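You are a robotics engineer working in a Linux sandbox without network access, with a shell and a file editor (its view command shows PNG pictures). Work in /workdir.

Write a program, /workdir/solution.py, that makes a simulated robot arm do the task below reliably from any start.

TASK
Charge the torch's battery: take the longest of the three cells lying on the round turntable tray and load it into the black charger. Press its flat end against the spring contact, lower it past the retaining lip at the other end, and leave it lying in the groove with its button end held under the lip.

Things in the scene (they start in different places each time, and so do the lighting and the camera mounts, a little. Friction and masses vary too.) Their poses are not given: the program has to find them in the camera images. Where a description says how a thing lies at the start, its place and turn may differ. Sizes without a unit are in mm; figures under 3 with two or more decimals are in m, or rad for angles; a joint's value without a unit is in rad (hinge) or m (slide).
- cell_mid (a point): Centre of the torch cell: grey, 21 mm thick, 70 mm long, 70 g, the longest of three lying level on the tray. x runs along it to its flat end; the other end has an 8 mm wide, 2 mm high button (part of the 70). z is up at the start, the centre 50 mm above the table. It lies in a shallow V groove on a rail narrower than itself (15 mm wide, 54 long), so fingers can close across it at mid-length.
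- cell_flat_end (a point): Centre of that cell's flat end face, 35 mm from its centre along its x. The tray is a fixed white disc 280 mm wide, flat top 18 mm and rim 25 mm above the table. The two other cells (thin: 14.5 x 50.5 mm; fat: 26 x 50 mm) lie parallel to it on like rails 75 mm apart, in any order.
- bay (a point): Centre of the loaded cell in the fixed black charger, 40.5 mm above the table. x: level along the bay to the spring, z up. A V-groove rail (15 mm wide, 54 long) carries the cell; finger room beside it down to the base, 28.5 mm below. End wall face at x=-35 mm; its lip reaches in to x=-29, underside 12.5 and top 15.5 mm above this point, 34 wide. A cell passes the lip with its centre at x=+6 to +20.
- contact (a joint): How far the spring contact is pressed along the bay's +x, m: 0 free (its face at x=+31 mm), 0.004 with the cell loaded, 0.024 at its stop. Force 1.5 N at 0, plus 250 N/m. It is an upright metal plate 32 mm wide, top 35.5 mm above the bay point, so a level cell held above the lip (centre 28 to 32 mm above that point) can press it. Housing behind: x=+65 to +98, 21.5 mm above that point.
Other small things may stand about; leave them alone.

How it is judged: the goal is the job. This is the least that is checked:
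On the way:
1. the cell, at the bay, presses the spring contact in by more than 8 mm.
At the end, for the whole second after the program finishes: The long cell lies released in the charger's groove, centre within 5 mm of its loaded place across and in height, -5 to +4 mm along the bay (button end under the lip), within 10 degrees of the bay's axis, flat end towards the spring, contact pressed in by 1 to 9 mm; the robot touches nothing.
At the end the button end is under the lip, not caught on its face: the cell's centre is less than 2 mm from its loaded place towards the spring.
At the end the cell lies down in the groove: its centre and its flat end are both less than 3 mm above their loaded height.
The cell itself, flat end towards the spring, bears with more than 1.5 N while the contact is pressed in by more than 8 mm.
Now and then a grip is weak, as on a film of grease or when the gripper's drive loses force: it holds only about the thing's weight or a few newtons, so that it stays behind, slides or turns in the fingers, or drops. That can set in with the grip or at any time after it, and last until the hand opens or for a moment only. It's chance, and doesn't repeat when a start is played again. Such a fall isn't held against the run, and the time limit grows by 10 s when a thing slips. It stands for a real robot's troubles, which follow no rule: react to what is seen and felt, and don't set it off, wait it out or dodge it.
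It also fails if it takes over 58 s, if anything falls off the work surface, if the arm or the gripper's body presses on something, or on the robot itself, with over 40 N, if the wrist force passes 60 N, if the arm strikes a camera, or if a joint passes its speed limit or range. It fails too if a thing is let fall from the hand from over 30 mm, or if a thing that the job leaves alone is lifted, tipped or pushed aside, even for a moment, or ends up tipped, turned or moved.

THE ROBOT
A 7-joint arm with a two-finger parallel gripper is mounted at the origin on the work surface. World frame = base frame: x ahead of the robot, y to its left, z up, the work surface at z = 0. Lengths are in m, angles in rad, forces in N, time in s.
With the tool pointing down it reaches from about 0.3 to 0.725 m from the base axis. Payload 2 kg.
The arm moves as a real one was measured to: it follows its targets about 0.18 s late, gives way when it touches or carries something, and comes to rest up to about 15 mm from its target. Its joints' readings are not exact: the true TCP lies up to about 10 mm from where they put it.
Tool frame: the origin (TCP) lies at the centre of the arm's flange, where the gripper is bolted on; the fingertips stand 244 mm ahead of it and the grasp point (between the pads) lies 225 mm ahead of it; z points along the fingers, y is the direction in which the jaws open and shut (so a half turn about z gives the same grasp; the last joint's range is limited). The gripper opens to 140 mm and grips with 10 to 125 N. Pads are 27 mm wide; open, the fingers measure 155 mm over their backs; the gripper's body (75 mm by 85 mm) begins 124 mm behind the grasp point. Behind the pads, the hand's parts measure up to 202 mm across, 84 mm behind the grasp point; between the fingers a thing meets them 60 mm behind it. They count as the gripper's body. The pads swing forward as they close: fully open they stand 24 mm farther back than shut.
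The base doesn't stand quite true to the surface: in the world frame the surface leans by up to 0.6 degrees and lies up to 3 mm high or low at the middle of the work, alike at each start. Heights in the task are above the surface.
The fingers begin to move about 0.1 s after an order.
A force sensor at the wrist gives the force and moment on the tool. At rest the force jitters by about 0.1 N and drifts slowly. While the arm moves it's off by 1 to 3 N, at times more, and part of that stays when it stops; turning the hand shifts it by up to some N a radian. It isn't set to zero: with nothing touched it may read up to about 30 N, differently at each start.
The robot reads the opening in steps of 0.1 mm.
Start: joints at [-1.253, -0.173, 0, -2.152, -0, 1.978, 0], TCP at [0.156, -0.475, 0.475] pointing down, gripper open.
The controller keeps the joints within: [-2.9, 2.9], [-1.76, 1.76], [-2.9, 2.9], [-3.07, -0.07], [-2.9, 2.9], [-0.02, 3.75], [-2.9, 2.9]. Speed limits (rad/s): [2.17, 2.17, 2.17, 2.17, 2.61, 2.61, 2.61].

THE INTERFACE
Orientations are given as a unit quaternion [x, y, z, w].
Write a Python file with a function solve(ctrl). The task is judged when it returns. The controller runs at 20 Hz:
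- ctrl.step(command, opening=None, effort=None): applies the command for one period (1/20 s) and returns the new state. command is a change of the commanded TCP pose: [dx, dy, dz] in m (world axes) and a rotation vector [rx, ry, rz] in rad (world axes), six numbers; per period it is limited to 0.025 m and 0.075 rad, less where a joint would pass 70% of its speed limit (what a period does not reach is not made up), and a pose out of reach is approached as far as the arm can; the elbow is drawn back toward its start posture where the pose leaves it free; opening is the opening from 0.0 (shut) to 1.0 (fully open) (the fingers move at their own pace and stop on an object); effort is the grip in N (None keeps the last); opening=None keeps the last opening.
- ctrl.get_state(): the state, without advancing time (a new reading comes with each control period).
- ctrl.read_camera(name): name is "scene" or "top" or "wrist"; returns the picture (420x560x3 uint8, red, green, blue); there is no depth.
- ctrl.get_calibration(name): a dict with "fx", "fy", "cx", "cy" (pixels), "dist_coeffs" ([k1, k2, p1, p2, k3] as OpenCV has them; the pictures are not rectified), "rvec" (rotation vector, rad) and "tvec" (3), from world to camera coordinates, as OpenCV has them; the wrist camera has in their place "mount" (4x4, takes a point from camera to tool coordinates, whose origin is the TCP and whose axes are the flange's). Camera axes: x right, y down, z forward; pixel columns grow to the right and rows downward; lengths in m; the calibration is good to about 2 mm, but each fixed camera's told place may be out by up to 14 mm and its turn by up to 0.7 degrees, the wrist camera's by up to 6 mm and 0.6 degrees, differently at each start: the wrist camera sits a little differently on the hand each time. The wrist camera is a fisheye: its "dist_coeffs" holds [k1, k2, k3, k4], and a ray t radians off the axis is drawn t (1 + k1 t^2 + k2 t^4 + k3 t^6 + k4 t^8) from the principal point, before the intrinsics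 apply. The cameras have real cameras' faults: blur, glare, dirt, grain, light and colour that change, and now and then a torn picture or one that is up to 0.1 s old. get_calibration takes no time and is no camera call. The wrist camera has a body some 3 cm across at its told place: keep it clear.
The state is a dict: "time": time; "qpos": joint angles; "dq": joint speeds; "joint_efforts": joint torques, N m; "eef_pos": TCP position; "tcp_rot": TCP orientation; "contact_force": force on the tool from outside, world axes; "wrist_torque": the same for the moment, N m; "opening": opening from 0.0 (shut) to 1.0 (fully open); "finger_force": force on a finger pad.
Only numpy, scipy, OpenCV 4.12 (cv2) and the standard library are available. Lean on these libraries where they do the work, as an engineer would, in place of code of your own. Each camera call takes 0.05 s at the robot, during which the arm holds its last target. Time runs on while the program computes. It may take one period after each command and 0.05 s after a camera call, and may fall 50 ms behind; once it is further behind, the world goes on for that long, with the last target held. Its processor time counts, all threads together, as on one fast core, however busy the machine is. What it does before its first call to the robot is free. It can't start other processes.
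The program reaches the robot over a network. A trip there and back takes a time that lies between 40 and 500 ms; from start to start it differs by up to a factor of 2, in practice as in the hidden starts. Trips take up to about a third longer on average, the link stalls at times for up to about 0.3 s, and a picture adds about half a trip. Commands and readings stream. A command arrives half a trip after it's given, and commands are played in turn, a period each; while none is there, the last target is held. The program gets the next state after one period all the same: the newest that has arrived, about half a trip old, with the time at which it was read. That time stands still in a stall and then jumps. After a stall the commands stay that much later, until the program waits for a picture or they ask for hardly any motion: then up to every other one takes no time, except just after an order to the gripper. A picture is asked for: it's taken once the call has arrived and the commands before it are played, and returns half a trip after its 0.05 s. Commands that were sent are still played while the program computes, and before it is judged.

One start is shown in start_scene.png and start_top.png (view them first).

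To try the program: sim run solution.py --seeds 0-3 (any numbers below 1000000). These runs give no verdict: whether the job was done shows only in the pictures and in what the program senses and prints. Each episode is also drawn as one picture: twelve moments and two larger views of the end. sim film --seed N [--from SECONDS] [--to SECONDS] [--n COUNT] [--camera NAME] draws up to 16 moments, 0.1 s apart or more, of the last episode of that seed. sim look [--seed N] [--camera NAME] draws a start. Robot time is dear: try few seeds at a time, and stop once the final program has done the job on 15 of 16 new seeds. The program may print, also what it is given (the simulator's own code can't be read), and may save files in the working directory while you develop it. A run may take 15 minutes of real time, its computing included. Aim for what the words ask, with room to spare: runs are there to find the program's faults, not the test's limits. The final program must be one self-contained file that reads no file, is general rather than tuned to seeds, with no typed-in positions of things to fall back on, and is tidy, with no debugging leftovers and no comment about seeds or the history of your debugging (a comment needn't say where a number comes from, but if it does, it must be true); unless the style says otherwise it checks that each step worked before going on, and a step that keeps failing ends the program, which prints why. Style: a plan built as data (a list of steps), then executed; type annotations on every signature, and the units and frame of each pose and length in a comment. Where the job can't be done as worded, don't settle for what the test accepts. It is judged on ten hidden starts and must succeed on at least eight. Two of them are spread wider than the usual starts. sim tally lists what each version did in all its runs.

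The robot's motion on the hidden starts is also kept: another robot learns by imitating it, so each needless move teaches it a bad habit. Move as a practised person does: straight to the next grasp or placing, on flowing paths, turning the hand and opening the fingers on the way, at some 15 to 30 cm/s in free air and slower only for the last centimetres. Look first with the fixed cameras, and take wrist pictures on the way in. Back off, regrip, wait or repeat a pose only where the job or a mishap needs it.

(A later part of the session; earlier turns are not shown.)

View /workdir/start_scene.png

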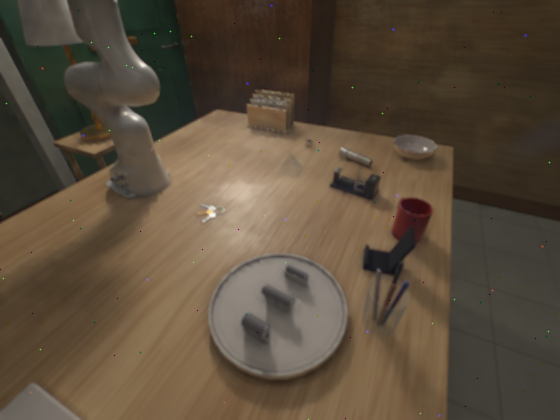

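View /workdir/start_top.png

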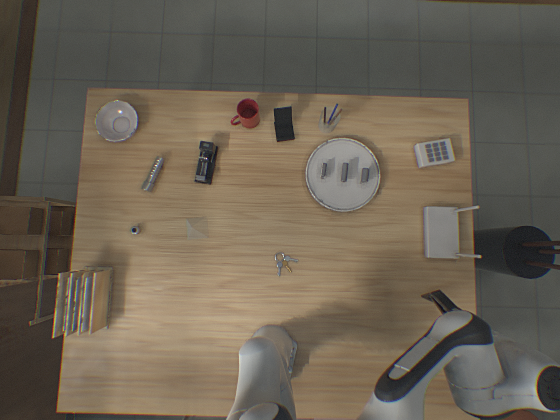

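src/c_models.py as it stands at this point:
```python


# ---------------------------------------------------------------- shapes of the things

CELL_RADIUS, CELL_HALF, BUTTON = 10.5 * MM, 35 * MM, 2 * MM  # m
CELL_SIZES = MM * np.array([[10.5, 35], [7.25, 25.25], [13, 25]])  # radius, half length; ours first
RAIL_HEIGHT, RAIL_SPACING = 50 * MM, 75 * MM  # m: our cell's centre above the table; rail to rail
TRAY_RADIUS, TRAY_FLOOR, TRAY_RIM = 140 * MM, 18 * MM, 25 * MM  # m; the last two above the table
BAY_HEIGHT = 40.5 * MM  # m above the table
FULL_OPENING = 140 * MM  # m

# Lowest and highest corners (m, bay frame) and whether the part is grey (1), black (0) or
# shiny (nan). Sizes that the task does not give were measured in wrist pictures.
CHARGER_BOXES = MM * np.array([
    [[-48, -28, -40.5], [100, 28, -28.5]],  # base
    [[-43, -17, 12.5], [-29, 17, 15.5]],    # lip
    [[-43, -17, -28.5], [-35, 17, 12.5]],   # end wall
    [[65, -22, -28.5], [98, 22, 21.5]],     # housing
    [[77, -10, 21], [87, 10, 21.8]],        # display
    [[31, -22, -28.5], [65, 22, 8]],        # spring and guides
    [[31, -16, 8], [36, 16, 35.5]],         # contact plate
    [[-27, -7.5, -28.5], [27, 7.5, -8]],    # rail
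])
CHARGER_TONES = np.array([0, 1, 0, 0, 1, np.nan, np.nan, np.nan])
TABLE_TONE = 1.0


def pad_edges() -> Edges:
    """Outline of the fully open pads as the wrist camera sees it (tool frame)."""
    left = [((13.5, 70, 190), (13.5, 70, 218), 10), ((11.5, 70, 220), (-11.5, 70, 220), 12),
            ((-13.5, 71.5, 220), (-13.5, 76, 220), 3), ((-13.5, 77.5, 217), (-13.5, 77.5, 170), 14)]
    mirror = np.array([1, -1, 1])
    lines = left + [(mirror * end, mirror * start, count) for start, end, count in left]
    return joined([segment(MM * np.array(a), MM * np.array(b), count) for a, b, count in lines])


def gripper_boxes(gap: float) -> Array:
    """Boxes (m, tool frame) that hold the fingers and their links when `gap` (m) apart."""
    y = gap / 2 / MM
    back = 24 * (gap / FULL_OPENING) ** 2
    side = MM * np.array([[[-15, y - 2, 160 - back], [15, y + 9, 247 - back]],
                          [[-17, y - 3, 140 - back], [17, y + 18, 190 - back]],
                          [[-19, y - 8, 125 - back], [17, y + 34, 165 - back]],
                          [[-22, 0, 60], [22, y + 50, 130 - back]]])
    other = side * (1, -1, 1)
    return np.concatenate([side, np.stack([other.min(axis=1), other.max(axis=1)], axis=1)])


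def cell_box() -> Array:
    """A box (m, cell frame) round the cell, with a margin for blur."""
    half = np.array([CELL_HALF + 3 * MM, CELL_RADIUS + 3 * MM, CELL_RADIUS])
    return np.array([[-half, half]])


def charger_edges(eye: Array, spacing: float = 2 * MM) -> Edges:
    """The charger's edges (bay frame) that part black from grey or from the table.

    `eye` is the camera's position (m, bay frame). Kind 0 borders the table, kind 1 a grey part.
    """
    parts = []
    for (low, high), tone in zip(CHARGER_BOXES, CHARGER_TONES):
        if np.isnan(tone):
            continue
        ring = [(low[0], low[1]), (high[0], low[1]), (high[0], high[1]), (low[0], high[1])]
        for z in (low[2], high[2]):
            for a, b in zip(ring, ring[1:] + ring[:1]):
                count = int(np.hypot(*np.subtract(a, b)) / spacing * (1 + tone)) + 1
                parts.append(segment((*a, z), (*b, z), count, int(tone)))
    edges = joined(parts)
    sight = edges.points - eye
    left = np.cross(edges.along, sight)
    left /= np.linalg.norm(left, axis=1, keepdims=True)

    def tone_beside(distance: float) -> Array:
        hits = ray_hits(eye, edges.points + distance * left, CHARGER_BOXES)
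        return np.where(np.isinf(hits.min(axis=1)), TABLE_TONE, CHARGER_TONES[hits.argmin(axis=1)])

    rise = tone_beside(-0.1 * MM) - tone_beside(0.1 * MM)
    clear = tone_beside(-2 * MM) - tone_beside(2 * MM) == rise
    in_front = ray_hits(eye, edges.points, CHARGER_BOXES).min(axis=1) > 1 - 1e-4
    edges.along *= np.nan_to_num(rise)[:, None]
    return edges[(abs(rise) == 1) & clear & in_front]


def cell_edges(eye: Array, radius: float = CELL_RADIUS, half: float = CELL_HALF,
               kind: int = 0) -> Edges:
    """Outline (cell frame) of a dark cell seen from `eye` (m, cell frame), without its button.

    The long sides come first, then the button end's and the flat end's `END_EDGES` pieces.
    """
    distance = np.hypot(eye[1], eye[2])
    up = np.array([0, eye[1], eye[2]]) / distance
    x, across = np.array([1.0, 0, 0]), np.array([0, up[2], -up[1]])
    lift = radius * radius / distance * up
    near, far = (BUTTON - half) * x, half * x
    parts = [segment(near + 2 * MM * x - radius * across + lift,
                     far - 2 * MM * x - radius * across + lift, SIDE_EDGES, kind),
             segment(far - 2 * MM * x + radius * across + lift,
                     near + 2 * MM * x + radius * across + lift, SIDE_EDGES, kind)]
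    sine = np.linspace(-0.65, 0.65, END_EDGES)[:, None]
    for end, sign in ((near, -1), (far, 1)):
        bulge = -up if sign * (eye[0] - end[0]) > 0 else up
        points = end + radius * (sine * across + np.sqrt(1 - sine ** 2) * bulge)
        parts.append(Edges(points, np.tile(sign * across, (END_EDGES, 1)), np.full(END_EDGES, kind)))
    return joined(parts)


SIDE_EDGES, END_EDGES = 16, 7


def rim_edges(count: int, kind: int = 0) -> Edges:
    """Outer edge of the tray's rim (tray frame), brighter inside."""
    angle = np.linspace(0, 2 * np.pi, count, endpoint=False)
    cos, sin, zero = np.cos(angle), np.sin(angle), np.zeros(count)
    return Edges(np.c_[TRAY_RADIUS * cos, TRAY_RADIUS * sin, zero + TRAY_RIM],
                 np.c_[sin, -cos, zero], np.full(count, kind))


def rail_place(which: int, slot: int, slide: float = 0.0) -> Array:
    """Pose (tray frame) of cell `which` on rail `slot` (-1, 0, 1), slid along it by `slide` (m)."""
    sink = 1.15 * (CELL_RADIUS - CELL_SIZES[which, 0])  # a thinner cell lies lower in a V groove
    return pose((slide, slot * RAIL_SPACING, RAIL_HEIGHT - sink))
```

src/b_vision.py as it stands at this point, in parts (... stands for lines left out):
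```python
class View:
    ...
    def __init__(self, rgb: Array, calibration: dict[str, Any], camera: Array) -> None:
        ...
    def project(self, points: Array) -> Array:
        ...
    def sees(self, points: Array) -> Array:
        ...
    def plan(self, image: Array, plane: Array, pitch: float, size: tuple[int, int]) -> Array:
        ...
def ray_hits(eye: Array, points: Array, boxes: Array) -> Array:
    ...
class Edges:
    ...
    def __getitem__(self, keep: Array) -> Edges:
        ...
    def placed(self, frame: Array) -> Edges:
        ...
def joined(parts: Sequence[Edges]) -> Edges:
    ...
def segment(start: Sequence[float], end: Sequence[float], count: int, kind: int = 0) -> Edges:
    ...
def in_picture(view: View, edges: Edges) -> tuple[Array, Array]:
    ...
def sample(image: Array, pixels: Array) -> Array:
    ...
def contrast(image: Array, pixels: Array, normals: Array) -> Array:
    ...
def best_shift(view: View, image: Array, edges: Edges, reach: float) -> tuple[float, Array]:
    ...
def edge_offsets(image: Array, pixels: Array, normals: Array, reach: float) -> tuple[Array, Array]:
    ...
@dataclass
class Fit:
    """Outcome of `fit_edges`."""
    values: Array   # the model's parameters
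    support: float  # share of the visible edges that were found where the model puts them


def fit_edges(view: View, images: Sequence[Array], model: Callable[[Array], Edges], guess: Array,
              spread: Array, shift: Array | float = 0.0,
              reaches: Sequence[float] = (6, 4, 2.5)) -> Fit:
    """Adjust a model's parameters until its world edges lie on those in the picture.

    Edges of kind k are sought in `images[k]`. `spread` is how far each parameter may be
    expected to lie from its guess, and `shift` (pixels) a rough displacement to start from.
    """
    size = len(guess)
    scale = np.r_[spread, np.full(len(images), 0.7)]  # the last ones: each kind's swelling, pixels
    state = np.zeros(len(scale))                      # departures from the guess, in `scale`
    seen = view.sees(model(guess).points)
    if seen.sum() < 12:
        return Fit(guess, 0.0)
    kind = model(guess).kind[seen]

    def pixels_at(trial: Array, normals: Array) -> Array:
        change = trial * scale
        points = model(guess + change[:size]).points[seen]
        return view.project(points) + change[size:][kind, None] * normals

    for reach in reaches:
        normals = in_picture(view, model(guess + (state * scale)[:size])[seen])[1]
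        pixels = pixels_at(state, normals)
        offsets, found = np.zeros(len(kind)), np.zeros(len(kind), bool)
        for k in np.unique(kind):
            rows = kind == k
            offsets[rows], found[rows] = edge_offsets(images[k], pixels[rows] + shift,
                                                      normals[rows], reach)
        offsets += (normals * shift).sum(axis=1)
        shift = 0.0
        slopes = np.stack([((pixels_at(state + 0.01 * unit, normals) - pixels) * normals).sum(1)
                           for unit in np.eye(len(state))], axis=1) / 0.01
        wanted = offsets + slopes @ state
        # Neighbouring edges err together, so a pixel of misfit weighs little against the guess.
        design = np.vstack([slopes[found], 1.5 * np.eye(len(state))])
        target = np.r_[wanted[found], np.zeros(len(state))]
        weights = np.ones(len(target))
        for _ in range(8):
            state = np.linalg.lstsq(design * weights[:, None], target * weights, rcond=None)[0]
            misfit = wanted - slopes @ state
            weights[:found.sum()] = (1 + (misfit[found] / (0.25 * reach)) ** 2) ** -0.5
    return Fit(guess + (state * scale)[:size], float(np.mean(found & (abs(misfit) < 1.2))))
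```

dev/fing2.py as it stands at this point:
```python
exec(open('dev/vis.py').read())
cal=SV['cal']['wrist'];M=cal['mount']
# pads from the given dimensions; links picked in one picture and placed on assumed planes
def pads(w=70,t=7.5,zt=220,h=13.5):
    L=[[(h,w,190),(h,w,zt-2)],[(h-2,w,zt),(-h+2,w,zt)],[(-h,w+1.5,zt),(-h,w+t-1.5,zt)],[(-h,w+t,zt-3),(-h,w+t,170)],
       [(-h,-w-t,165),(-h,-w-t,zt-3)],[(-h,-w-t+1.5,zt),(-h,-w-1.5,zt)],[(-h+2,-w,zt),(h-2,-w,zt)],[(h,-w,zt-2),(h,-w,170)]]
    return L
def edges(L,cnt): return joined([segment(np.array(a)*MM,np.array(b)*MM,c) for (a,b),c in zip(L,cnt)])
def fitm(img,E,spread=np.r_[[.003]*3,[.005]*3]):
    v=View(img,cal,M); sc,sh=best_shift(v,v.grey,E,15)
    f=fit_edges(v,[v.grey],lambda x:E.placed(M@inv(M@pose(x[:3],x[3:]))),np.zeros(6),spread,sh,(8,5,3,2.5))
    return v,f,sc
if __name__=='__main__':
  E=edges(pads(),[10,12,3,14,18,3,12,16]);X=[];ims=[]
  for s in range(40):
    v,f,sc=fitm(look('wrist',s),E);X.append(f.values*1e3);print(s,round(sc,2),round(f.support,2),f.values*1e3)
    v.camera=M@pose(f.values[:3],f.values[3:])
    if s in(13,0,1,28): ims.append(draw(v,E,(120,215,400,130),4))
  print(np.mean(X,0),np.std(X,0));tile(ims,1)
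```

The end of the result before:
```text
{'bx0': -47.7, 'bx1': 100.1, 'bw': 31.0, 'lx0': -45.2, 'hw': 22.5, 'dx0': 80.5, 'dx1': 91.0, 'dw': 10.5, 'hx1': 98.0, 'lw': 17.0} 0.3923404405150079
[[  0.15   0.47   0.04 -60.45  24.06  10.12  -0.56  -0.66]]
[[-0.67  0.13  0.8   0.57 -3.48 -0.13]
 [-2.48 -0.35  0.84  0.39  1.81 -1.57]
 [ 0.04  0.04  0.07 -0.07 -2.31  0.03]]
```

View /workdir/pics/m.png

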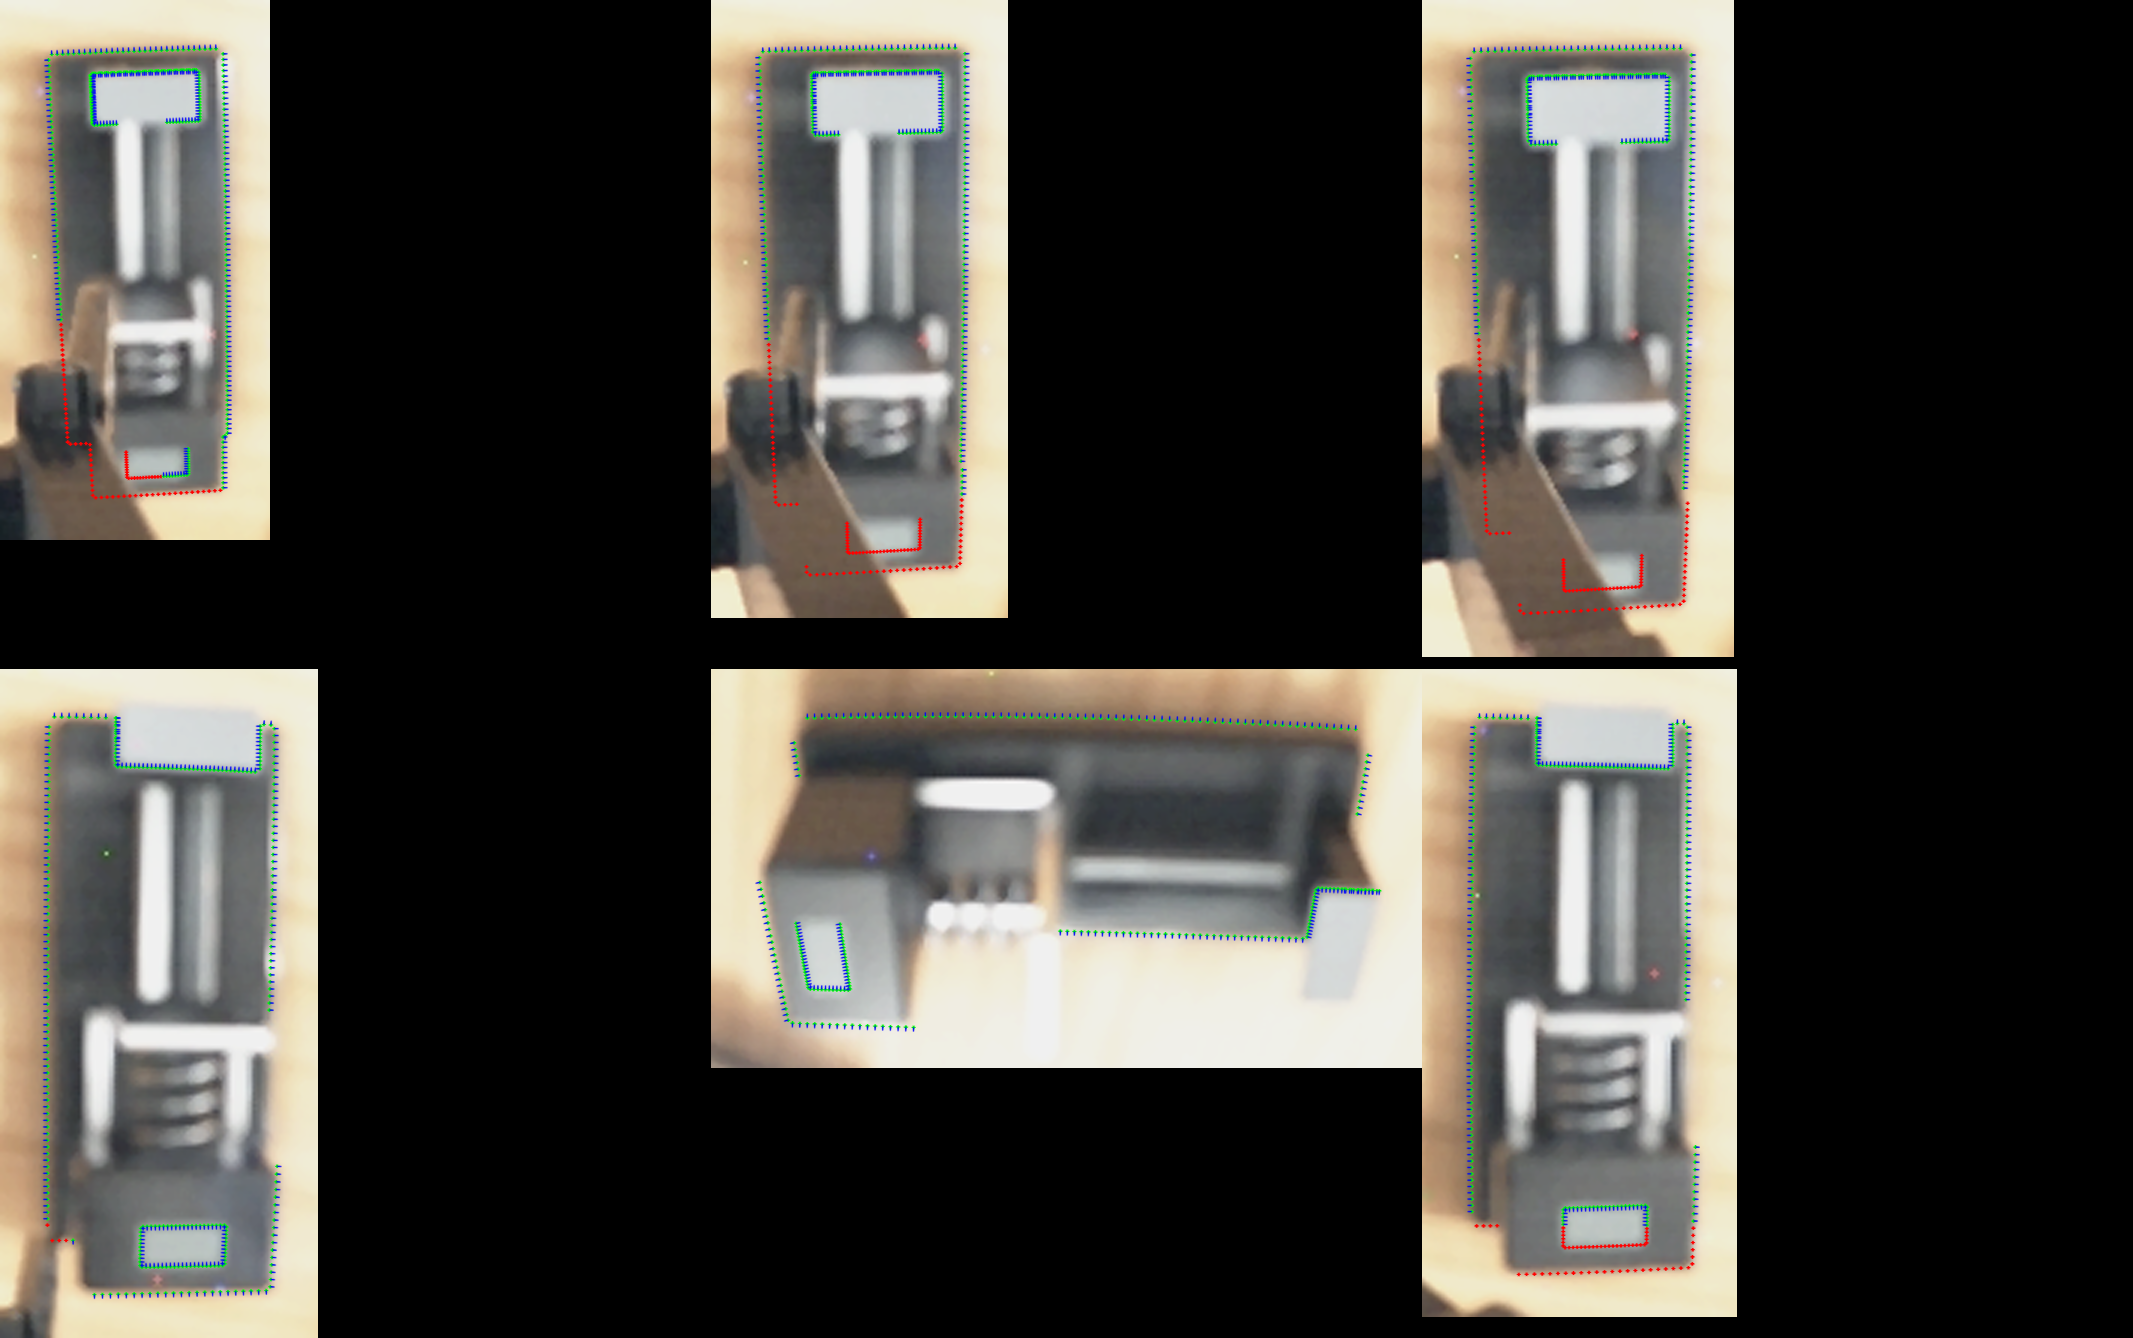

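```bash
cd /workdir; python3 - <<'E'
import re
s=open('src/c_models.py').read()
s=s.replace("[[-48, -28, -40.5], [100, 28, -28.5]]","[[-48, -31, -40.5], [100, 31, -28.5]]").replace("[[-43, -17, 12.5]","[[-45, -17, 12.5]").replace("[[-43, -17, -28.5]","[[-45, -17, -28.5]").replace("[[65, -22, -28.5], [98, 22, 21.5]],   ","[[65, -23, -28.5], [98, 23, 21.5]],   ").replace("[[77, -10, 21], [87, 10, 21.8]], ","[[80.5, -10.5, 21], [91, 10.5, 21.8]],")
s=s.replace("""    edges.along *= np.nan_to_num(rise)[:, None]
""","""    edges.along *= np.nan_to_num(rise)[:, None]
    side = np.where(abs(edges.along[:, 0]) > 0.5, 2 + (edges.points[:, 1] > 0), 1)
    edges.kind = np.where(edges.kind == 1, 0, side)
""").replace("""    `eye` is the camera's position (m, bay frame). Kind 0 borders the table, kind 1 a grey part.
""","""    `eye` is the camera's position (m, bay frame). Kind 0 is round the grey parts. The black
    outline has bevels that the light shifts, so its ends and either side are kinds 1, 2 and 3.
""").replace("""    rise = tone_beside(-0.1 * MM) - tone_beside(0.1 * MM)
    clear = tone_beside(-2 * MM) - tone_beside(2 * MM) == rise
    in_front = ray_hits(eye, edges.points, CHARGER_BOXES).min(axis=1) > 1 - 1e-4
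""","""    rise = tone_beside(-0.1 * MM) - tone_beside(0.1 * MM)
    clear = tone_beside(-2 * MM) - tone_beside(2 * MM) == rise
    in_front = ray_hits(eye, edges.points, CHARGER_BOXES).min(axis=1) > 1 - 1e-4
""").replace("[[80.5, -10.5, 21], [91, 10.5, 21.8]],","[[80.5, -10.5, 21.5], [91, 10.5, 21.6]],")
open('src/c_models.py','w').write(s)
s=open('src/b_vision.py').read()
s=s.replace("def fit_edges(view: View, images: Sequence[Array], model: Callable[[Array], Edges], guess: Array,\n              spread: Array, shift","def fit_edges(view: View, kinds: Sequence[tuple[Array, float]], model: Callable[[Array], Edges],\n              guess: Array, spread: Array, shift")
s=s.replace("""    Edges of kind k are sought in `images[k]`. `spread` is how far each parameter may be
    expected to lie from its guess, and `shift` (pixels) a rough displacement to start from.
""","""    `kinds` gives for each kind of edge the image to seek it in and how far (pixels) the dark
    side may seem swollen or shrunk. `spread` is how far each parameter may be expected to lie
    from its guess, and `shift` (pixels) is a rough displacement to start from.
""").replace("np.r_[spread, np.full(len(images), 0.7)]  # the last ones: each kind's swelling, pixels","np.r_[spread, [swelling for _, swelling in kinds]]").replace("np.zeros(len(scale))                      #","np.zeros(len(scale))  #").replace("edge_offsets(images[k], ","edge_offsets(kinds[k][0], ")
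open('src/b_vision.py','w').write(s)
E
cat > src/d_find.py <<'E'


# ---------------------------------------------------------------- finding the things

AREA = pose((0.15, -0.65, 0))  # pose of a corner of the searched table area, which covers the reach
AREA_SIZE = np.array([0.75, 1.3])  # m along that pose's x and y


def eye_in(view: View, frame: Array) -> Array:
    """The camera's position (m) in a pose's own frame."""
    return transform(inv(frame), view.camera[:3, 3])


def slid(view: View, frame: Array, shift: Array) -> Array:
    """The pose moved level so that it is displaced in the picture by `shift` (pixels)."""
    pixels = view.project(frame[:3, 3] + MM * np.array([[0, 0, 0], [1, 0, 0], [0, 1, 0]]))
    move = np.linalg.solve((pixels[1:] - pixels[0]).T, shift) * MM
    return pose((*move, 0)) @ frame


def best_placing(view: View, image: Array, options: Sequence[tuple[Array, Edges]],
                 reach: float) -> tuple[float, int, Array]:
    """Score, index and shifted pose of the best of some (pose, edges in its frame) options.

    Each may shift by `reach` pixels. Edges that are out of sight count as a weak match.
    """
    results = []
    for frame, edges in options:
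        world = edges.placed(frame)
        seen = view.sees(world.points)
        score, shift = best_shift(view, image, world[seen], reach) if seen.any() else (0, (0, 0))
        results.append((score * np.sqrt(seen.mean()), shift))
    index = int(np.argmax([score for score, _ in results]))
    return results[index][0], index, slid(view, options[index][0], results[index][1])


def area_plan(view: View, image: Array, height: float, pitch: float) -> Array:
    """The searched area `height` (m) above the table, at `pitch` (m) a pixel."""
    size = tuple(int(count) for count in AREA_SIZE / pitch)
    return view.plan(image, AREA @ pose((0, 0, height)), pitch, size)


def outline_response(plan: Array, masks: Sequence[Array]) -> Array:
    """For each mask and pixel, how well (to 1) a bright thing of that shape fits the plan."""
    def gradient(image: Array) -> Array:
        return np.dstack([cv2.Sobel(image, cv2.CV_32F, 1, 0), cv2.Sobel(image, cv2.CV_32F, 0, 1)])

    slope = gradient(np.log(plan + 10))
    slope /= np.linalg.norm(slope, axis=2, keepdims=True) + 0.5
    responses = []
    for mask in masks:
        kernel = gradient(mask)
        kernel /= np.linalg.norm(kernel, axis=2).sum()
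        responses.append(sum(cv2.filter2D(slope[..., i], -1, kernel[..., i]) for i in (0, 1)))
    return np.array(responses)


def bar_mask(length: float, width: float, yaw: float, pitch: float) -> Array:
    """A rectangle (m) turned by `yaw` (rad), drawn at `pitch` (m) a pixel."""
    count = int(np.hypot(length, width) / 2 / pitch) + 3
    x, y = np.meshgrid(*2 * [np.arange(-count, count + 1, dtype=np.float32)])
    along, across = x * np.cos(yaw) + y * np.sin(yaw), y * np.cos(yaw) - x * np.sin(yaw)
    inside = np.minimum(length / 2 / pitch - abs(along), width / 2 / pitch - abs(across))
    return np.clip(inside + 0.5, 0, 1).astype(np.float32)


def peaks(responses: Array, count: int, apart: int) -> list[tuple[float, int, Array]]:
    """Score, layer and pixel of the highest responses that are `apart` pixels from each other."""
    best, layer, found = responses.max(axis=0), responses.argmax(axis=0), []
    for _ in range(count):
        _, score, _, pixel = cv2.minMaxLoc(best)
        found.append((score, int(layer[pixel[::-1]]), np.array(pixel)))
        cv2.circle(best, pixel, apart, -1, -1)
    return found


@dataclass
class Tray:
    """The tray and the cells on it."""
    frame: Array             # pose
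    slots: tuple[int, ...]   # rail (-1, 0, 1 along the tray's y) of each of CELL_SIZES
    slides: Array = field(default_factory=lambda: np.zeros(3))  # m along the tray's x, each cell

    def cell(self, which: int = 0) -> Array:
        """Pose of one of the cells."""
        return self.frame @ rail_place(which, self.slots[which], self.slides[which])


def row_edges(view: View, tray: Tray, kind: int = 0) -> list[Edges]:
    """Outline of each cell on the tray, in that cell's frame."""
    return [cell_edges(eye_in(view, tray.cell(i)), *CELL_SIZES[i], kind) for i in range(3)]


def match_row(view: View, frame: Array, turns: Sequence[float], reach: float) -> tuple[float, Tray]:
    """Score and layout of the best row of cells near a tray pose turned by one of `turns` (rad)."""
    layouts = [Tray(frame @ level((0, 0, 0), turn), slots)
               for turn in turns for slots in permutations((-1, 0, 1))]
    options = [(tray.frame, joined([edges.placed(rail_place(i, tray.slots[i]))
                                    for i, edges in enumerate(row_edges(view, tray))]))
               for tray in layouts]
    score, index, frame = best_placing(view, view.grey, options, reach)
    return score, Tray(frame, layouts[index].slots)


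def spot_tray(view: View) -> Tray:
    """Find the tray and its row of cells in the top camera's picture."""
    pitch = 4 * MM
    radius = np.hypot(*np.mgrid[-40:41, -40:41])
    disc = np.clip(TRAY_RADIUS / pitch - radius + 0.5, 0, 1).astype(np.float32)
    (score, _, pixel), = peaks(outline_response(area_plan(view, view.blue, TRAY_RIM, pitch), [disc]), 1, 1)
    if score < 0.15:
        raise StepFailed("the top camera does not show the tray")
    centre = AREA @ pose((*pixel * pitch, 0))

    pitch, count = 2.5 * MM, 50
    corner = centre @ pose((-count * pitch, -count * pitch, RAIL_HEIGHT))
    plan = view.plan(view.grey, corner, pitch, (2 * count + 1,) * 2)
    yaws = np.radians(np.arange(-90, 90, 5))
    bars = -outline_response(plan, [bar_mask(55 * MM, 20 * MM, yaw, pitch) for yaw in yaws])
    bars = [cv2.dilate(bar, np.ones((5, 5))) for bar in bars]
    rails = np.arange(-1, 2)[:, None] * RAIL_SPACING / pitch
    rows = [sample(bar, count + (rails * (-np.sin(yaw), np.cos(yaw)))[None]).sum()
            for bar, yaw in zip(bars, yaws)]
    return match_row(view, centre @ level((0, 0, 0), yaws[np.argmax(rows)]),
                     np.radians([-5, -2.5, 0, 2.5, 5]), 3)[1]


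def spot_charger(view: View) -> Array:
    """Find the bay's pose in the top camera's picture."""
    pitch = 4 * MM
    low, high = CHARGER_BOXES[0]
    yaws = np.radians(np.arange(-90, 90, 10))
    masks = [bar_mask(*(high - low)[:2], yaw, pitch) for yaw in yaws]
    responses = -outline_response(area_plan(view, view.grey, 20 * MM, pitch), masks)
    options = []
    for _, layer, pixel in peaks(responses, 3, 15):
        for half_turn in (0, np.pi):
            middle = AREA @ level((*pixel * pitch, BAY_HEIGHT), yaws[layer] + half_turn)
            bay = middle @ pose((-(low[0] + high[0]) / 2, 0, 0))
            edges = charger_edges(eye_in(view, bay), 4 * MM)
            options += [(bay @ level((0, 0, 0), turn), edges) for turn in np.radians([-4, 0, 4])]
    score, _, bay = best_placing(view, view.grey, options, 4)
    if score < 0.15:
        raise StepFailed("the top camera does not show the charger")
    return bay
E
cat > dev/top.py <<'E'
exec(open('dev/vis.py').read())
import time
cal=SV['cal']['top'];C=inv(pose(cal['tvec'],cal['rvec']));ims=[]
for s in range(40):
    t=time.process_time();v=View(look('top',s),cal,C);T=spot_tray(v);t1=time.process_time();B=spot_charger(v);t2=time.process_time()
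    print(s,T.frame[:2,3],round(np.degrees(yaw_of(T.frame))),T.slots,B[:2,3],round(np.degrees(yaw_of(B))),round(t1-t,2),round(t2-t1,2))
    E=joined([e.placed(T.cell(i)) for i,e in enumerate(row_edges(v,T))][:1]);p=v.project(T.frame[None,:3,3])[0].astype(int);q=v.project(B[None,:3,3])[0].astype(int)
    ims.append(np.hstack([draw(v,E[np.arange(0,46,3)],(p[0]-35,p[1]-35,70,70),3.4),draw(v,(lambda e:e[np.arange(0,len(e.kind),2)])(charger_edges(eye_in(v,B),.006)).placed(B),(q[0]-20,q[1]-42,40,70),3.4)]))
tile(ims,5)
E
python3 dev/top.py
```

View /workdir/pics/m.png

```text
0 [0.65 0.07] -42 (1, -1, 0) [ 0.48 -0.17] 10 0.17 0.26
1 [ 0.56 -0.13] 15 (0, 1, -1) [0.86 0.01] -170 0.16 0.25
2 [0.51 0.1 ] -42 (1, 0, -1) [ 0.47 -0.14] -24 0.16 0.24
3 [ 0.44 -0.19] -8 (0, 1, -1) [0.62 0.08] -16 0.16 0.24
4 [0.62 0.05] -15 (1, 0, -1) [ 0.59 -0.16] 164 0.16 0.25
5 [ 0.6  -0.24] 12 (-1, 0, 1) [ 0.9  -0.04] -176 0.16 0.24
6 [0.59 0.25] 20 (1, 0, -1) [ 0.48 -0.24] -10 0.15 0.24
7 [ 0.54 -0.3 ] -27 (0, -1, 1) [0.51 0.11] 14 0.16 0.24
8 [0.56 0.27] 2 (1, -1, 0) [ 0.58 -0.29] -10 0.16 0.23
9 [ 0.47 -0.11] 25 (1, 0, -1) [0.63 0.1 ] 20 0.15 0.24
10 [0.54 0.22] 10 (1, 0, -1) [ 0.63 -0.14] 14 0.16 0.23
11 [0.56 0.06] -55 (-1, 1, 0) [ 0.64 -0.17] 164 0.15 0.25
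12 [ 0.46 -0.11] 12 (1, 0, -1) [0.53 0.3 ] -20 0.18 0.25
13 [ 0.48 -0.23] -15 (0, -1, 1) [0.65 0.11] 160 0.14 0.2
14 [ 0.54 -0.31] -8 (-1, 0, 1) [0.49 0.25] 10 0.1 0.2
15 [0.59 0.15] -12 (1, 0, -1) [ 0.53 -0.15] -10 0.1 0.16
16 [ 0.54 -0.19] 12 (0, -1, 1) [0.62 0.14] -164 0.14 0.17
17 [0.58 0.22] -8 (0, 1, -1) [ 0.53 -0.23] 4 0.13 0.18
18 [ 0.55 -0.25] -38 (1, 0, -1) [0.88 0.02] -166 0.11 0.17
19 [ 0.57 -0.19] -20 (-1, 1, 0) [0.53 0.15] 0 0.11 0.19
20 [ 0.49 -0.32] -22 (0, 1, -1) [0.5  0.21] 24 0.12 0.19
21 [0.66 0.25] -37 (-1, 0, 1) [ 0.56 -0.19] -16 0.13 0.21
22 [ 0.65 -0.07] 18 (-1, 1, 0) [0.62 0.26] 14 0.11 0.17
23 [0.54 0.16] 2 (1, -1, 0) [ 0.57 -0.12] 166 0.11 0.16
24 [ 0.44 -0.31] -5 (-1, 0, 1) [0.61 0.2 ] -24 0.12 0.18
25 [0.52 0.08] -5 (1, 0, -1) [ 0.62 -0.32] 14 0.11 0.16
26 [0.55 0.17] 27 (1, 0, -1) [ 0.59 -0.09] -16 0.11 0.17
27 [ 0.62 -0.09] -22 (-1, 1, 0) [0.57 0.25] -16 0.11 0.16
28 [0.58 0.2 ] 0 (-1, 0, 1) [ 0.6  -0.14] 20 0.12 0.18
29 [0.5  0.09] 2 (-1, 0, 1) [ 0.62 -0.14] -4 0.12 0.17
30 [0.48 0.17] -10 (0, 1, -1) [ 0.54 -0.26] -16 0.12 0.18
31 [ 0.43 -0.24] 2 (-1, 0, 1) [0.6  0.18] 164 0.11 0.19
32 [ 0.69 -0.17] 12 (0, 1, -1) [0.53 0.17] 10 0.14 0.23
33 [ 0.62 -0.23] -28 (0, -1, 1) [0.54 0.11] 0 0.14 0.2
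34 [0.48 0.24] -5 (1, -1, 0) [ 0.59 -0.23] -164 0.1 0.16
35 [ 0.59 -0.25] 40 (1, 0, -1) [0.48 0.28] 20 0.1 0.17
36 [0.53 0.2 ] 10 (1, 0, -1) [ 0.64 -0.23] 16 0.15 0.23
37 [ 0.46 -0.31] 8 (0, -1, 1) [0.45 0.14] -20 0.16 0.23
38 [0.5  0.06] -15 (0, 1, -1) [ 0.65 -0.23] -4 0.15 0.21
39 [ 0.5  -0.13] -18 (-1, 0, 1) [ 0.87 -0.02] -176 0.15 0.22
```

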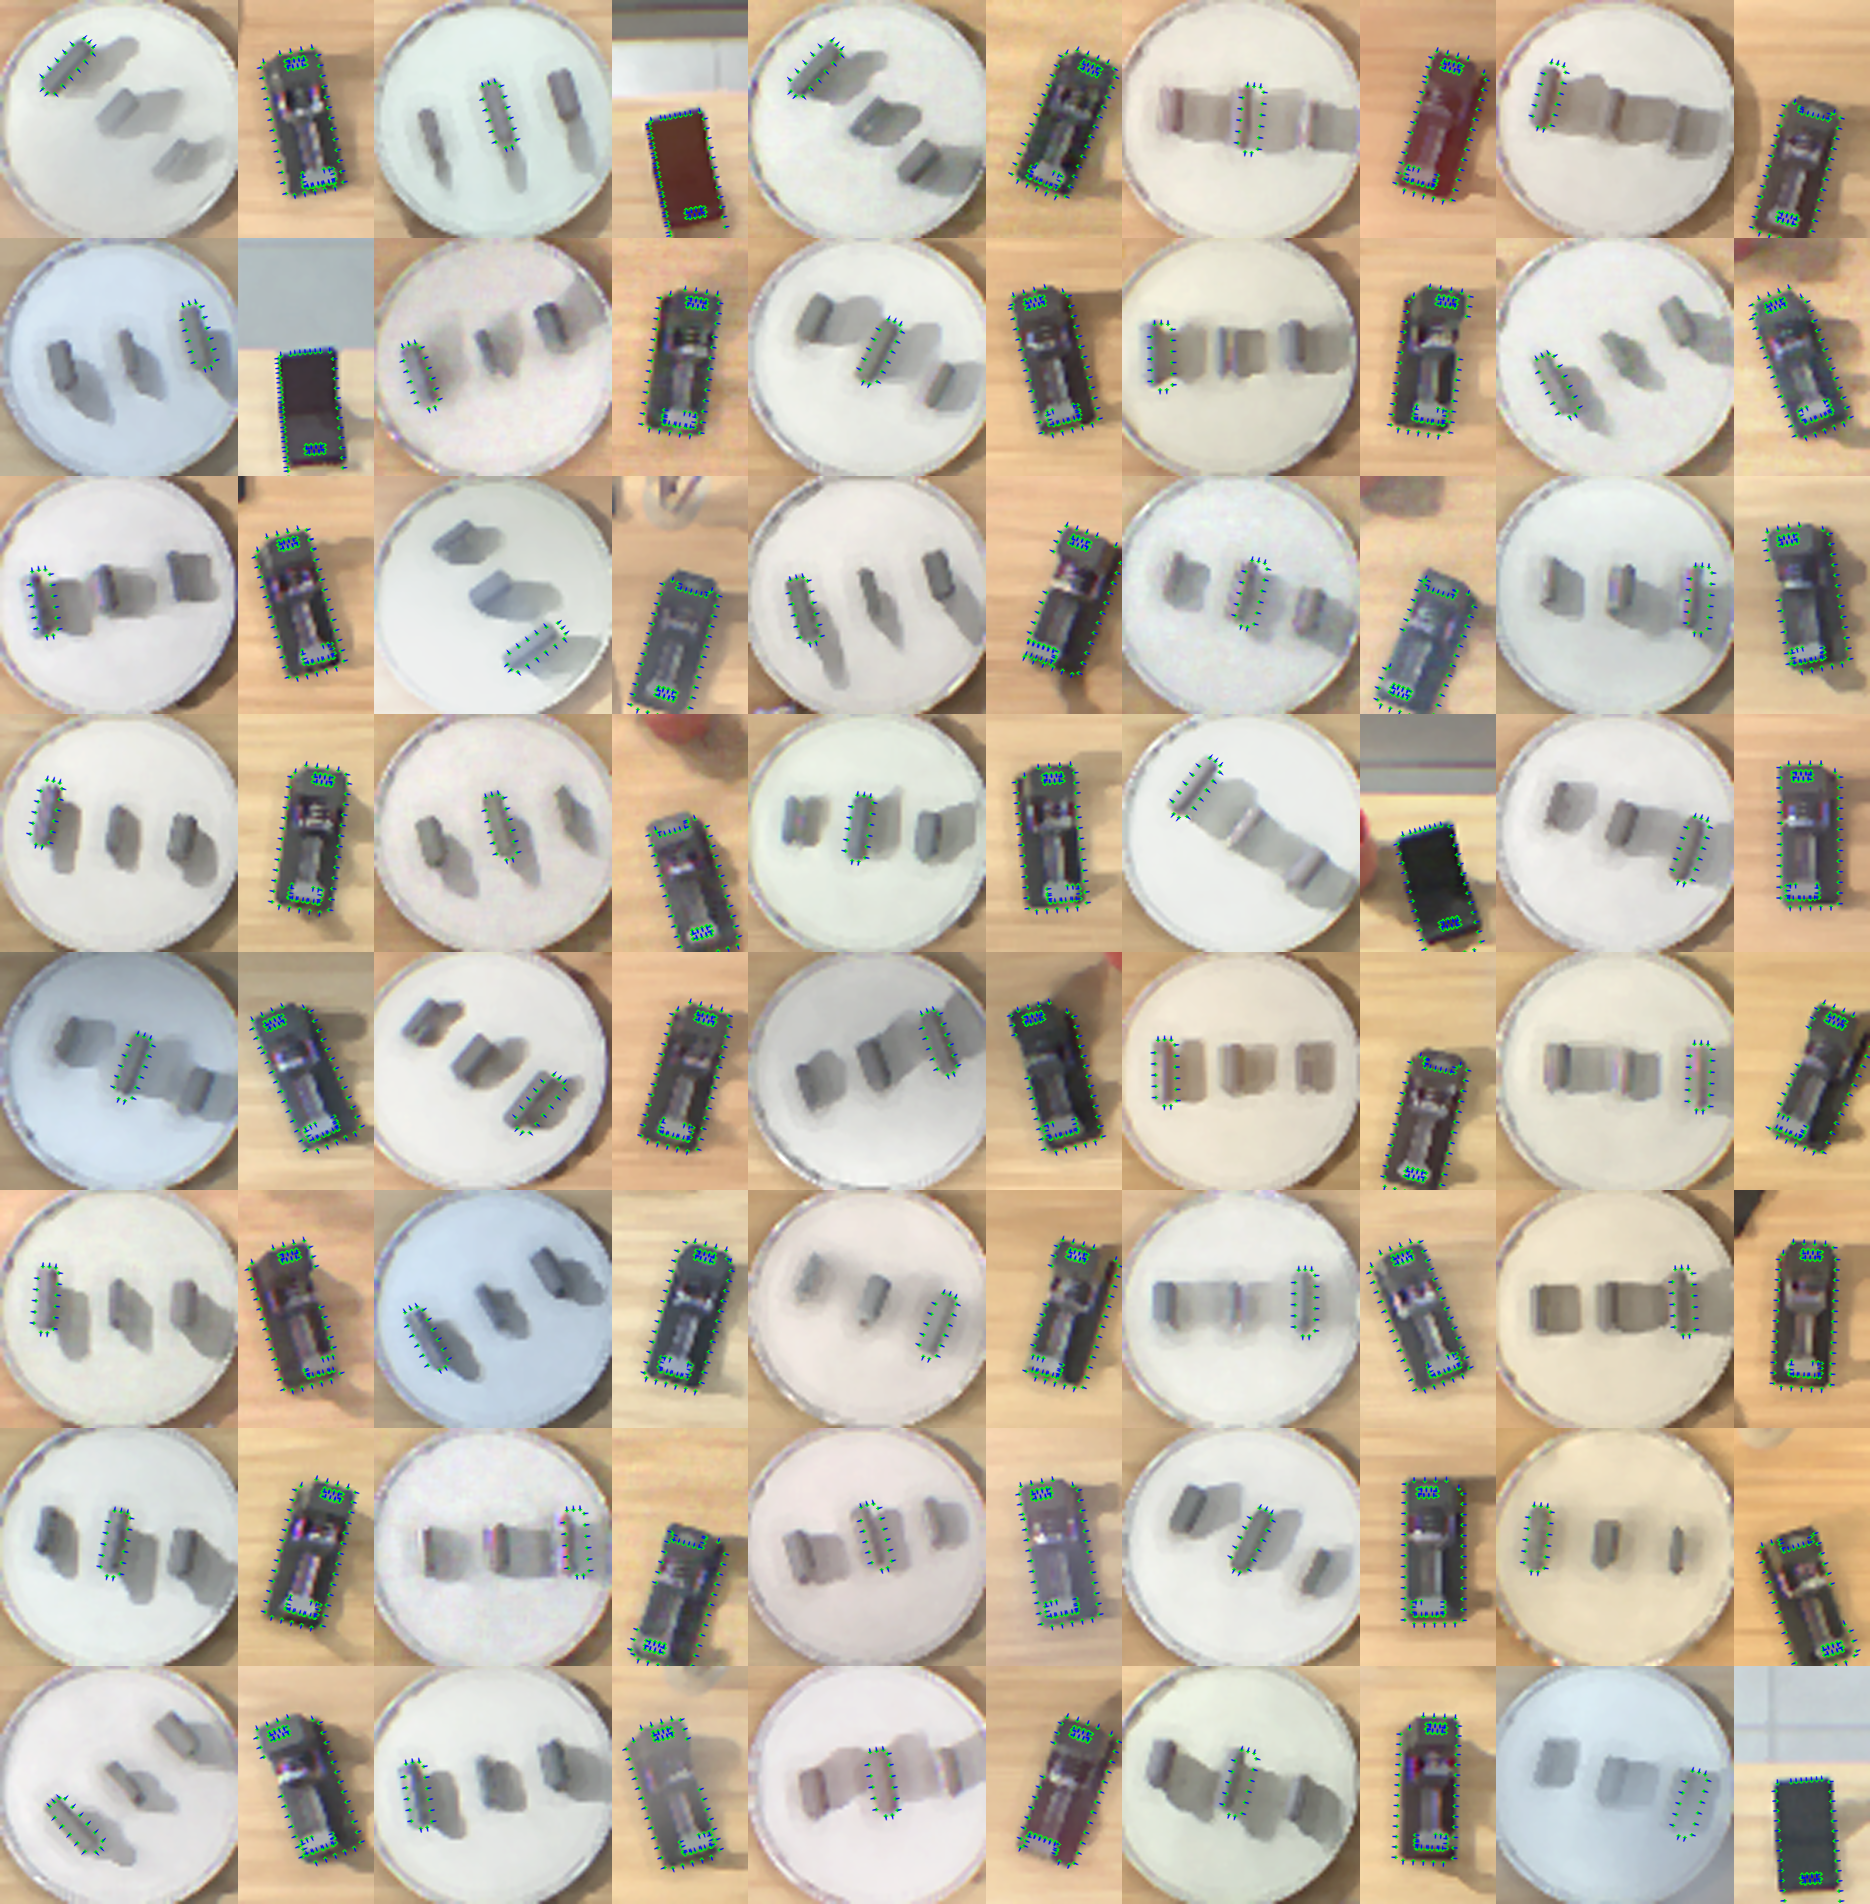

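```bash
cd /workdir; python3 - <<'E'
s=open('src/d_find.py').read()
i=s.index("def spot_charger")
s=s[:i]+'''def charger_likeness(view: View, bay: Array) -> float:
    """Correlation of the picture with the black and lighter parts of a charger at that pose."""
    low, high = CHARGER_BOXES[0]
    x, y = np.meshgrid(np.linspace(low[0] + 4 * MM, high[0] - 4 * MM, 48),
                       np.linspace(low[1] + 7 * MM, high[1] - 7 * MM, 16))
    points = np.c_[x.ravel(), y.ravel(), np.full(x.size, high[2])]
    parts = ray_hits(eye_in(view, bay), points, CHARGER_BOXES).argmin(axis=1)
    tones = np.nan_to_num(CHARGER_TONES, nan=0.5)[parts].reshape(x.shape)
    grey = sample(view.grey, view.project(transform(bay, points))[None]).ravel()
    return float(np.corrcoef(cv2.GaussianBlur(tones, (0, 0), 1.3).ravel(), grey)[0, 1])


def spot_charger(view: View) -> Array:
    """Find the bay's pose in the top camera's picture."""
    pitch = 4 * MM
    low, high = CHARGER_BOXES[0]
    yaws = np.radians(np.arange(-90, 90, 10))
    masks = [bar_mask(*(high - low)[:2], yaw, pitch) for yaw in yaws]
    responses = -outline_response(area_plan(view, view.grey, 20 * MM, pitch), masks)
    candidates = []
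    for _, layer, pixel in peaks(responses, 3, 15):
        for half_turn in (0, np.pi):
            middle = AREA @ level((*pixel * pitch, BAY_HEIGHT), yaws[layer] + half_turn)
            bay = middle @ pose((-(low[0] + high[0]) / 2, 0, 0))
            edges = charger_edges(eye_in(view, bay), 4 * MM)
            options = [(bay @ level((0, 0, 0), turn), edges) for turn in np.radians([-4, 0, 4])]
            score, _, bay = best_placing(view, view.grey, options, 4)
            if np.hypot(*bay[:2, 3]) < REACH:
                candidates.append((score + 0.5 * charger_likeness(view, bay), bay))
    score, bay = max(candidates, key=lambda candidate: candidate[0], default=(0, AREA))
    DBG=sorted([round(c[0],2) for c in candidates])[::-1];print(DBG)
    if score < 0.25:
        raise StepFailed("the top camera does not show the charger")
    return bay
'''
s=s.replace("AREA = pose(","REACH = 0.78  # m from the base axis: the arm's reach and the top camera's error together\nAREA = pose(").replace("[0.75, 1.3]","[0.7, 1.3]")
open('src/d_find.py','w').write(s)
E
python3 dev/top.py | paste - - ; sed -i '/DBG/d' src/d_find.py
```

```text
[np.float64(0.94), np.float64(0.54), np.float64(0.37), np.float64(0.35)]	0 [0.65 0.07] -42 (1, -1, 0) [ 0.48 -0.17] 10 0.14 0.25
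[np.float64(0.82), np.float64(0.74), np.float64(0.42), np.float64(0.36)]	1 [ 0.56 -0.13] 15 (0, 1, -1) [0.6  0.14] -4 0.12 0.19
[np.float64(1.0), np.float64(0.69), np.float64(0.43), np.float64(0.35)]	2 [0.51 0.1 ] -42 (1, 0, -1) [ 0.47 -0.14] -24 0.12 0.2
[np.float64(1.02), np.float64(0.67), np.float64(0.32), np.float64(0.12)]	3 [ 0.44 -0.19] -8 (0, 1, -1) [0.62 0.08] -16 0.12 0.19
[np.float64(1.0), np.float64(0.78), np.float64(0.24), np.float64(0.22)]	4 [0.62 0.05] -15 (1, 0, -1) [ 0.55 -0.14] -16 0.14 0.25
[np.float64(0.74), np.float64(0.62), np.float64(0.45), np.float64(0.41), np.float64(0.41), np.float64(0.34)]	5 [ 0.6  -0.24] 12 (-1, 0, 1) [0.55 0.32] -20 0.13 0.24
[np.float64(1.07), np.float64(0.72), np.float64(0.51), np.float64(0.43), np.float64(-0.02), np.float64(-0.12)]	6 [0.59 0.25] 20 (1, 0, -1) [ 0.48 -0.24] -10 0.13 0.24
[np.float64(1.07), np.float64(0.72), np.float64(0.53), np.float64(0.52), np.float64(0.48), np.float64(0.34)]	7 [ 0.54 -0.3 ] -27 (0, -1, 1) [0.51 0.11] 14 0.18 0.29
[np.float64(1.04), np.float64(0.67), np.float64(0.32), np.float64(0.24)]	8 [0.56 0.27] 2 (1, -1, 0) [ 0.58 -0.29] -10 0.18 0.29
[np.float64(0.98), np.float64(0.8), np.float64(0.16), np.float64(0.15)]	9 [ 0.47 -0.11] 25 (1, 0, -1) [0.63 0.1 ] 20 0.18 0.3
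[np.float64(0.95), np.float64(0.65), np.float64(0.57)]	10 [0.54 0.22] 10 (1, 0, -1) [ 0.63 -0.14] 14 0.19 0.29
[np.float64(0.83), np.float64(0.66)]	11 [0.56 0.06] -55 (-1, 1, 0) [ 0.59 -0.16] -16 0.18 0.25
[np.float64(0.95), np.float64(0.76)]	12 [ 0.46 -0.11] 12 (1, 0, -1) [0.53 0.3 ] -20 0.13 0.23
[np.float64(0.87), np.float64(0.64), np.float64(0.22), np.float64(0.1)]	13 [ 0.48 -0.23] -15 (0, -1, 1) [0.61 0.12] -24 0.12 0.21
[np.float64(0.92), np.float64(0.8), np.float64(0.21), np.float64(0.14)]	14 [ 0.54 -0.31] -8 (-1, 0, 1) [0.49 0.25] 10 0.13 0.24
[np.float64(1.01), np.float64(0.77), np.float64(0.56), np.float64(0.39), np.float64(0.38), np.float64(0.37)]	15 [0.59 0.15] -12 (1, 0, -1) [ 0.53 -0.15] -10 0.14 0.22
[np.float64(0.85), np.float64(0.82), np.float64(0.14)]	16 [ 0.54 -0.19] 12 (0, -1, 1) [0.57 0.13] 16 0.14 0.2
[np.float64(1.03), np.float64(0.69), np.float64(0.29), np.float64(0.14), np.float64(0.09), np.float64(0.02)]	17 [0.58 0.22] -8 (0, 1, -1) [ 0.53 -0.23] 4 0.13 0.26
[np.float64(0.87), np.float64(0.85), np.float64(0.29), np.float64(0.18), np.float64(-0.06), np.float64(-0.11)]	18 [ 0.55 -0.25] -38 (1, 0, -1) [0.67 0.28] 0 0.13 0.24
[np.float64(0.93), np.float64(0.65), np.float64(0.02), np.float64(0.02)]	19 [ 0.57 -0.19] -20 (-1, 1, 0) [0.53 0.15] 0 0.16 0.27
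[np.float64(1.02), np.float64(0.63), np.float64(0.24), np.float64(0.17), np.float64(0.05), np.float64(-0.03)]	20 [ 0.49 -0.32] -22 (0, 1, -1) [0.5  0.21] 24 0.16 0.27
[np.float64(1.04), np.float64(0.72), np.float64(0.07), np.float64(-0.02)]	21 [0.66 0.25] -37 (-1, 0, 1) [ 0.56 -0.19] -16 0.16 0.26
[np.float64(1.08), np.float64(0.73), np.float64(0.27), np.float64(0.16), np.float64(-0.01), np.float64(-0.02)]	22 [ 0.65 -0.07] 18 (-1, 1, 0) [0.62 0.26] 14 0.16 0.27
[np.float64(0.99), np.float64(0.7), np.float64(0.41), np.float64(0.35), np.float64(0.06), np.float64(0.05)]	23 [0.54 0.16] 2 (1, -1, 0) [ 0.52 -0.1 ] -14 0.16 0.27
[np.float64(1.05), np.float64(0.76), np.float64(0.57), np.float64(0.51), np.float64(0.07), np.float64(-0.0)]	24 [ 0.44 -0.31] -5 (-1, 0, 1) [0.61 0.2 ] -24 0.16 0.27
[np.float64(0.95), np.float64(0.72), np.float64(0.44), np.float64(0.4)]	25 [0.52 0.08] -5 (1, 0, -1) [ 0.62 -0.32] 14 0.16 0.26
[np.float64(1.04), np.float64(0.78), np.float64(0.06), np.float64(-0.1)]	26 [0.55 0.17] 27 (1, 0, -1) [ 0.59 -0.09] -16 0.16 0.25
[np.float64(1.08), np.float64(0.72), np.float64(0.41), np.float64(0.39), np.float64(0.34), np.float64(0.17)]	27 [ 0.62 -0.09] -22 (-1, 1, 0) [0.57 0.25] -16 0.16 0.26
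[np.float64(0.96), np.float64(0.61), np.float64(0.43), np.float64(0.39)]	28 [0.58 0.2 ] 0 (-1, 0, 1) [ 0.6  -0.14] 20 0.16 0.26
[np.float64(1.13), np.float64(0.74), np.float64(0.4), np.float64(0.27)]	29 [0.5  0.09] 2 (-1, 0, 1) [ 0.62 -0.14] -4 0.16 0.26
[np.float64(1.0), np.float64(0.67)]	30 [0.48 0.17] -10 (0, 1, -1) [ 0.54 -0.26] -16 0.16 0.25
[np.float64(0.97), np.float64(0.76), np.float64(0.41), np.float64(0.21)]	31 [ 0.43 -0.24] 2 (-1, 0, 1) [0.55 0.19] -16 0.15 0.25
[np.float64(0.86), np.float64(0.51), np.float64(0.39), np.float64(0.07)]	32 [ 0.69 -0.17] 12 (0, 1, -1) [0.53 0.17] 10 0.16 0.25
[np.float64(1.03), np.float64(0.66), np.float64(0.59), np.float64(0.44), np.float64(0.01), np.float64(-0.01)]	33 [ 0.62 -0.23] -28 (0, -1, 1) [0.54 0.11] 0 0.16 0.26
[np.float64(0.77), np.float64(0.66)]	34 [0.48 0.24] -5 (1, -1, 0) [ 0.54 -0.25] 16 0.16 0.25
[np.float64(0.92), np.float64(0.71)]	35 [ 0.59 -0.25] 40 (1, 0, -1) [0.48 0.28] 20 0.16 0.25
[np.float64(0.85), np.float64(0.6), np.float64(0.5), np.float64(0.5)]	36 [0.53 0.2 ] 10 (1, 0, -1) [ 0.64 -0.23] 16 0.16 0.26
[np.float64(0.99), np.float64(0.6), np.float64(0.14), np.float64(0.03), np.float64(-0.01), np.float64(-0.06)]	37 [ 0.46 -0.31] 8 (0, -1, 1) [0.45 0.14] -20 0.15 0.26
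[np.float64(0.98), np.float64(0.63), np.float64(0.44), np.float64(0.32), np.float64(0.2), np.float64(0.08)]	38 [0.5  0.06] -15 (0, 1, -1) [ 0.65 -0.23] -4 0.15 0.25
[np.float64(0.76), np.float64(0.59), np.float64(0.01), np.float64(-0.02)]	39 [ 0.5  -0.13] -18 (-1, 0, 1) [0.6 0.2] -14 0.15 0.25
```

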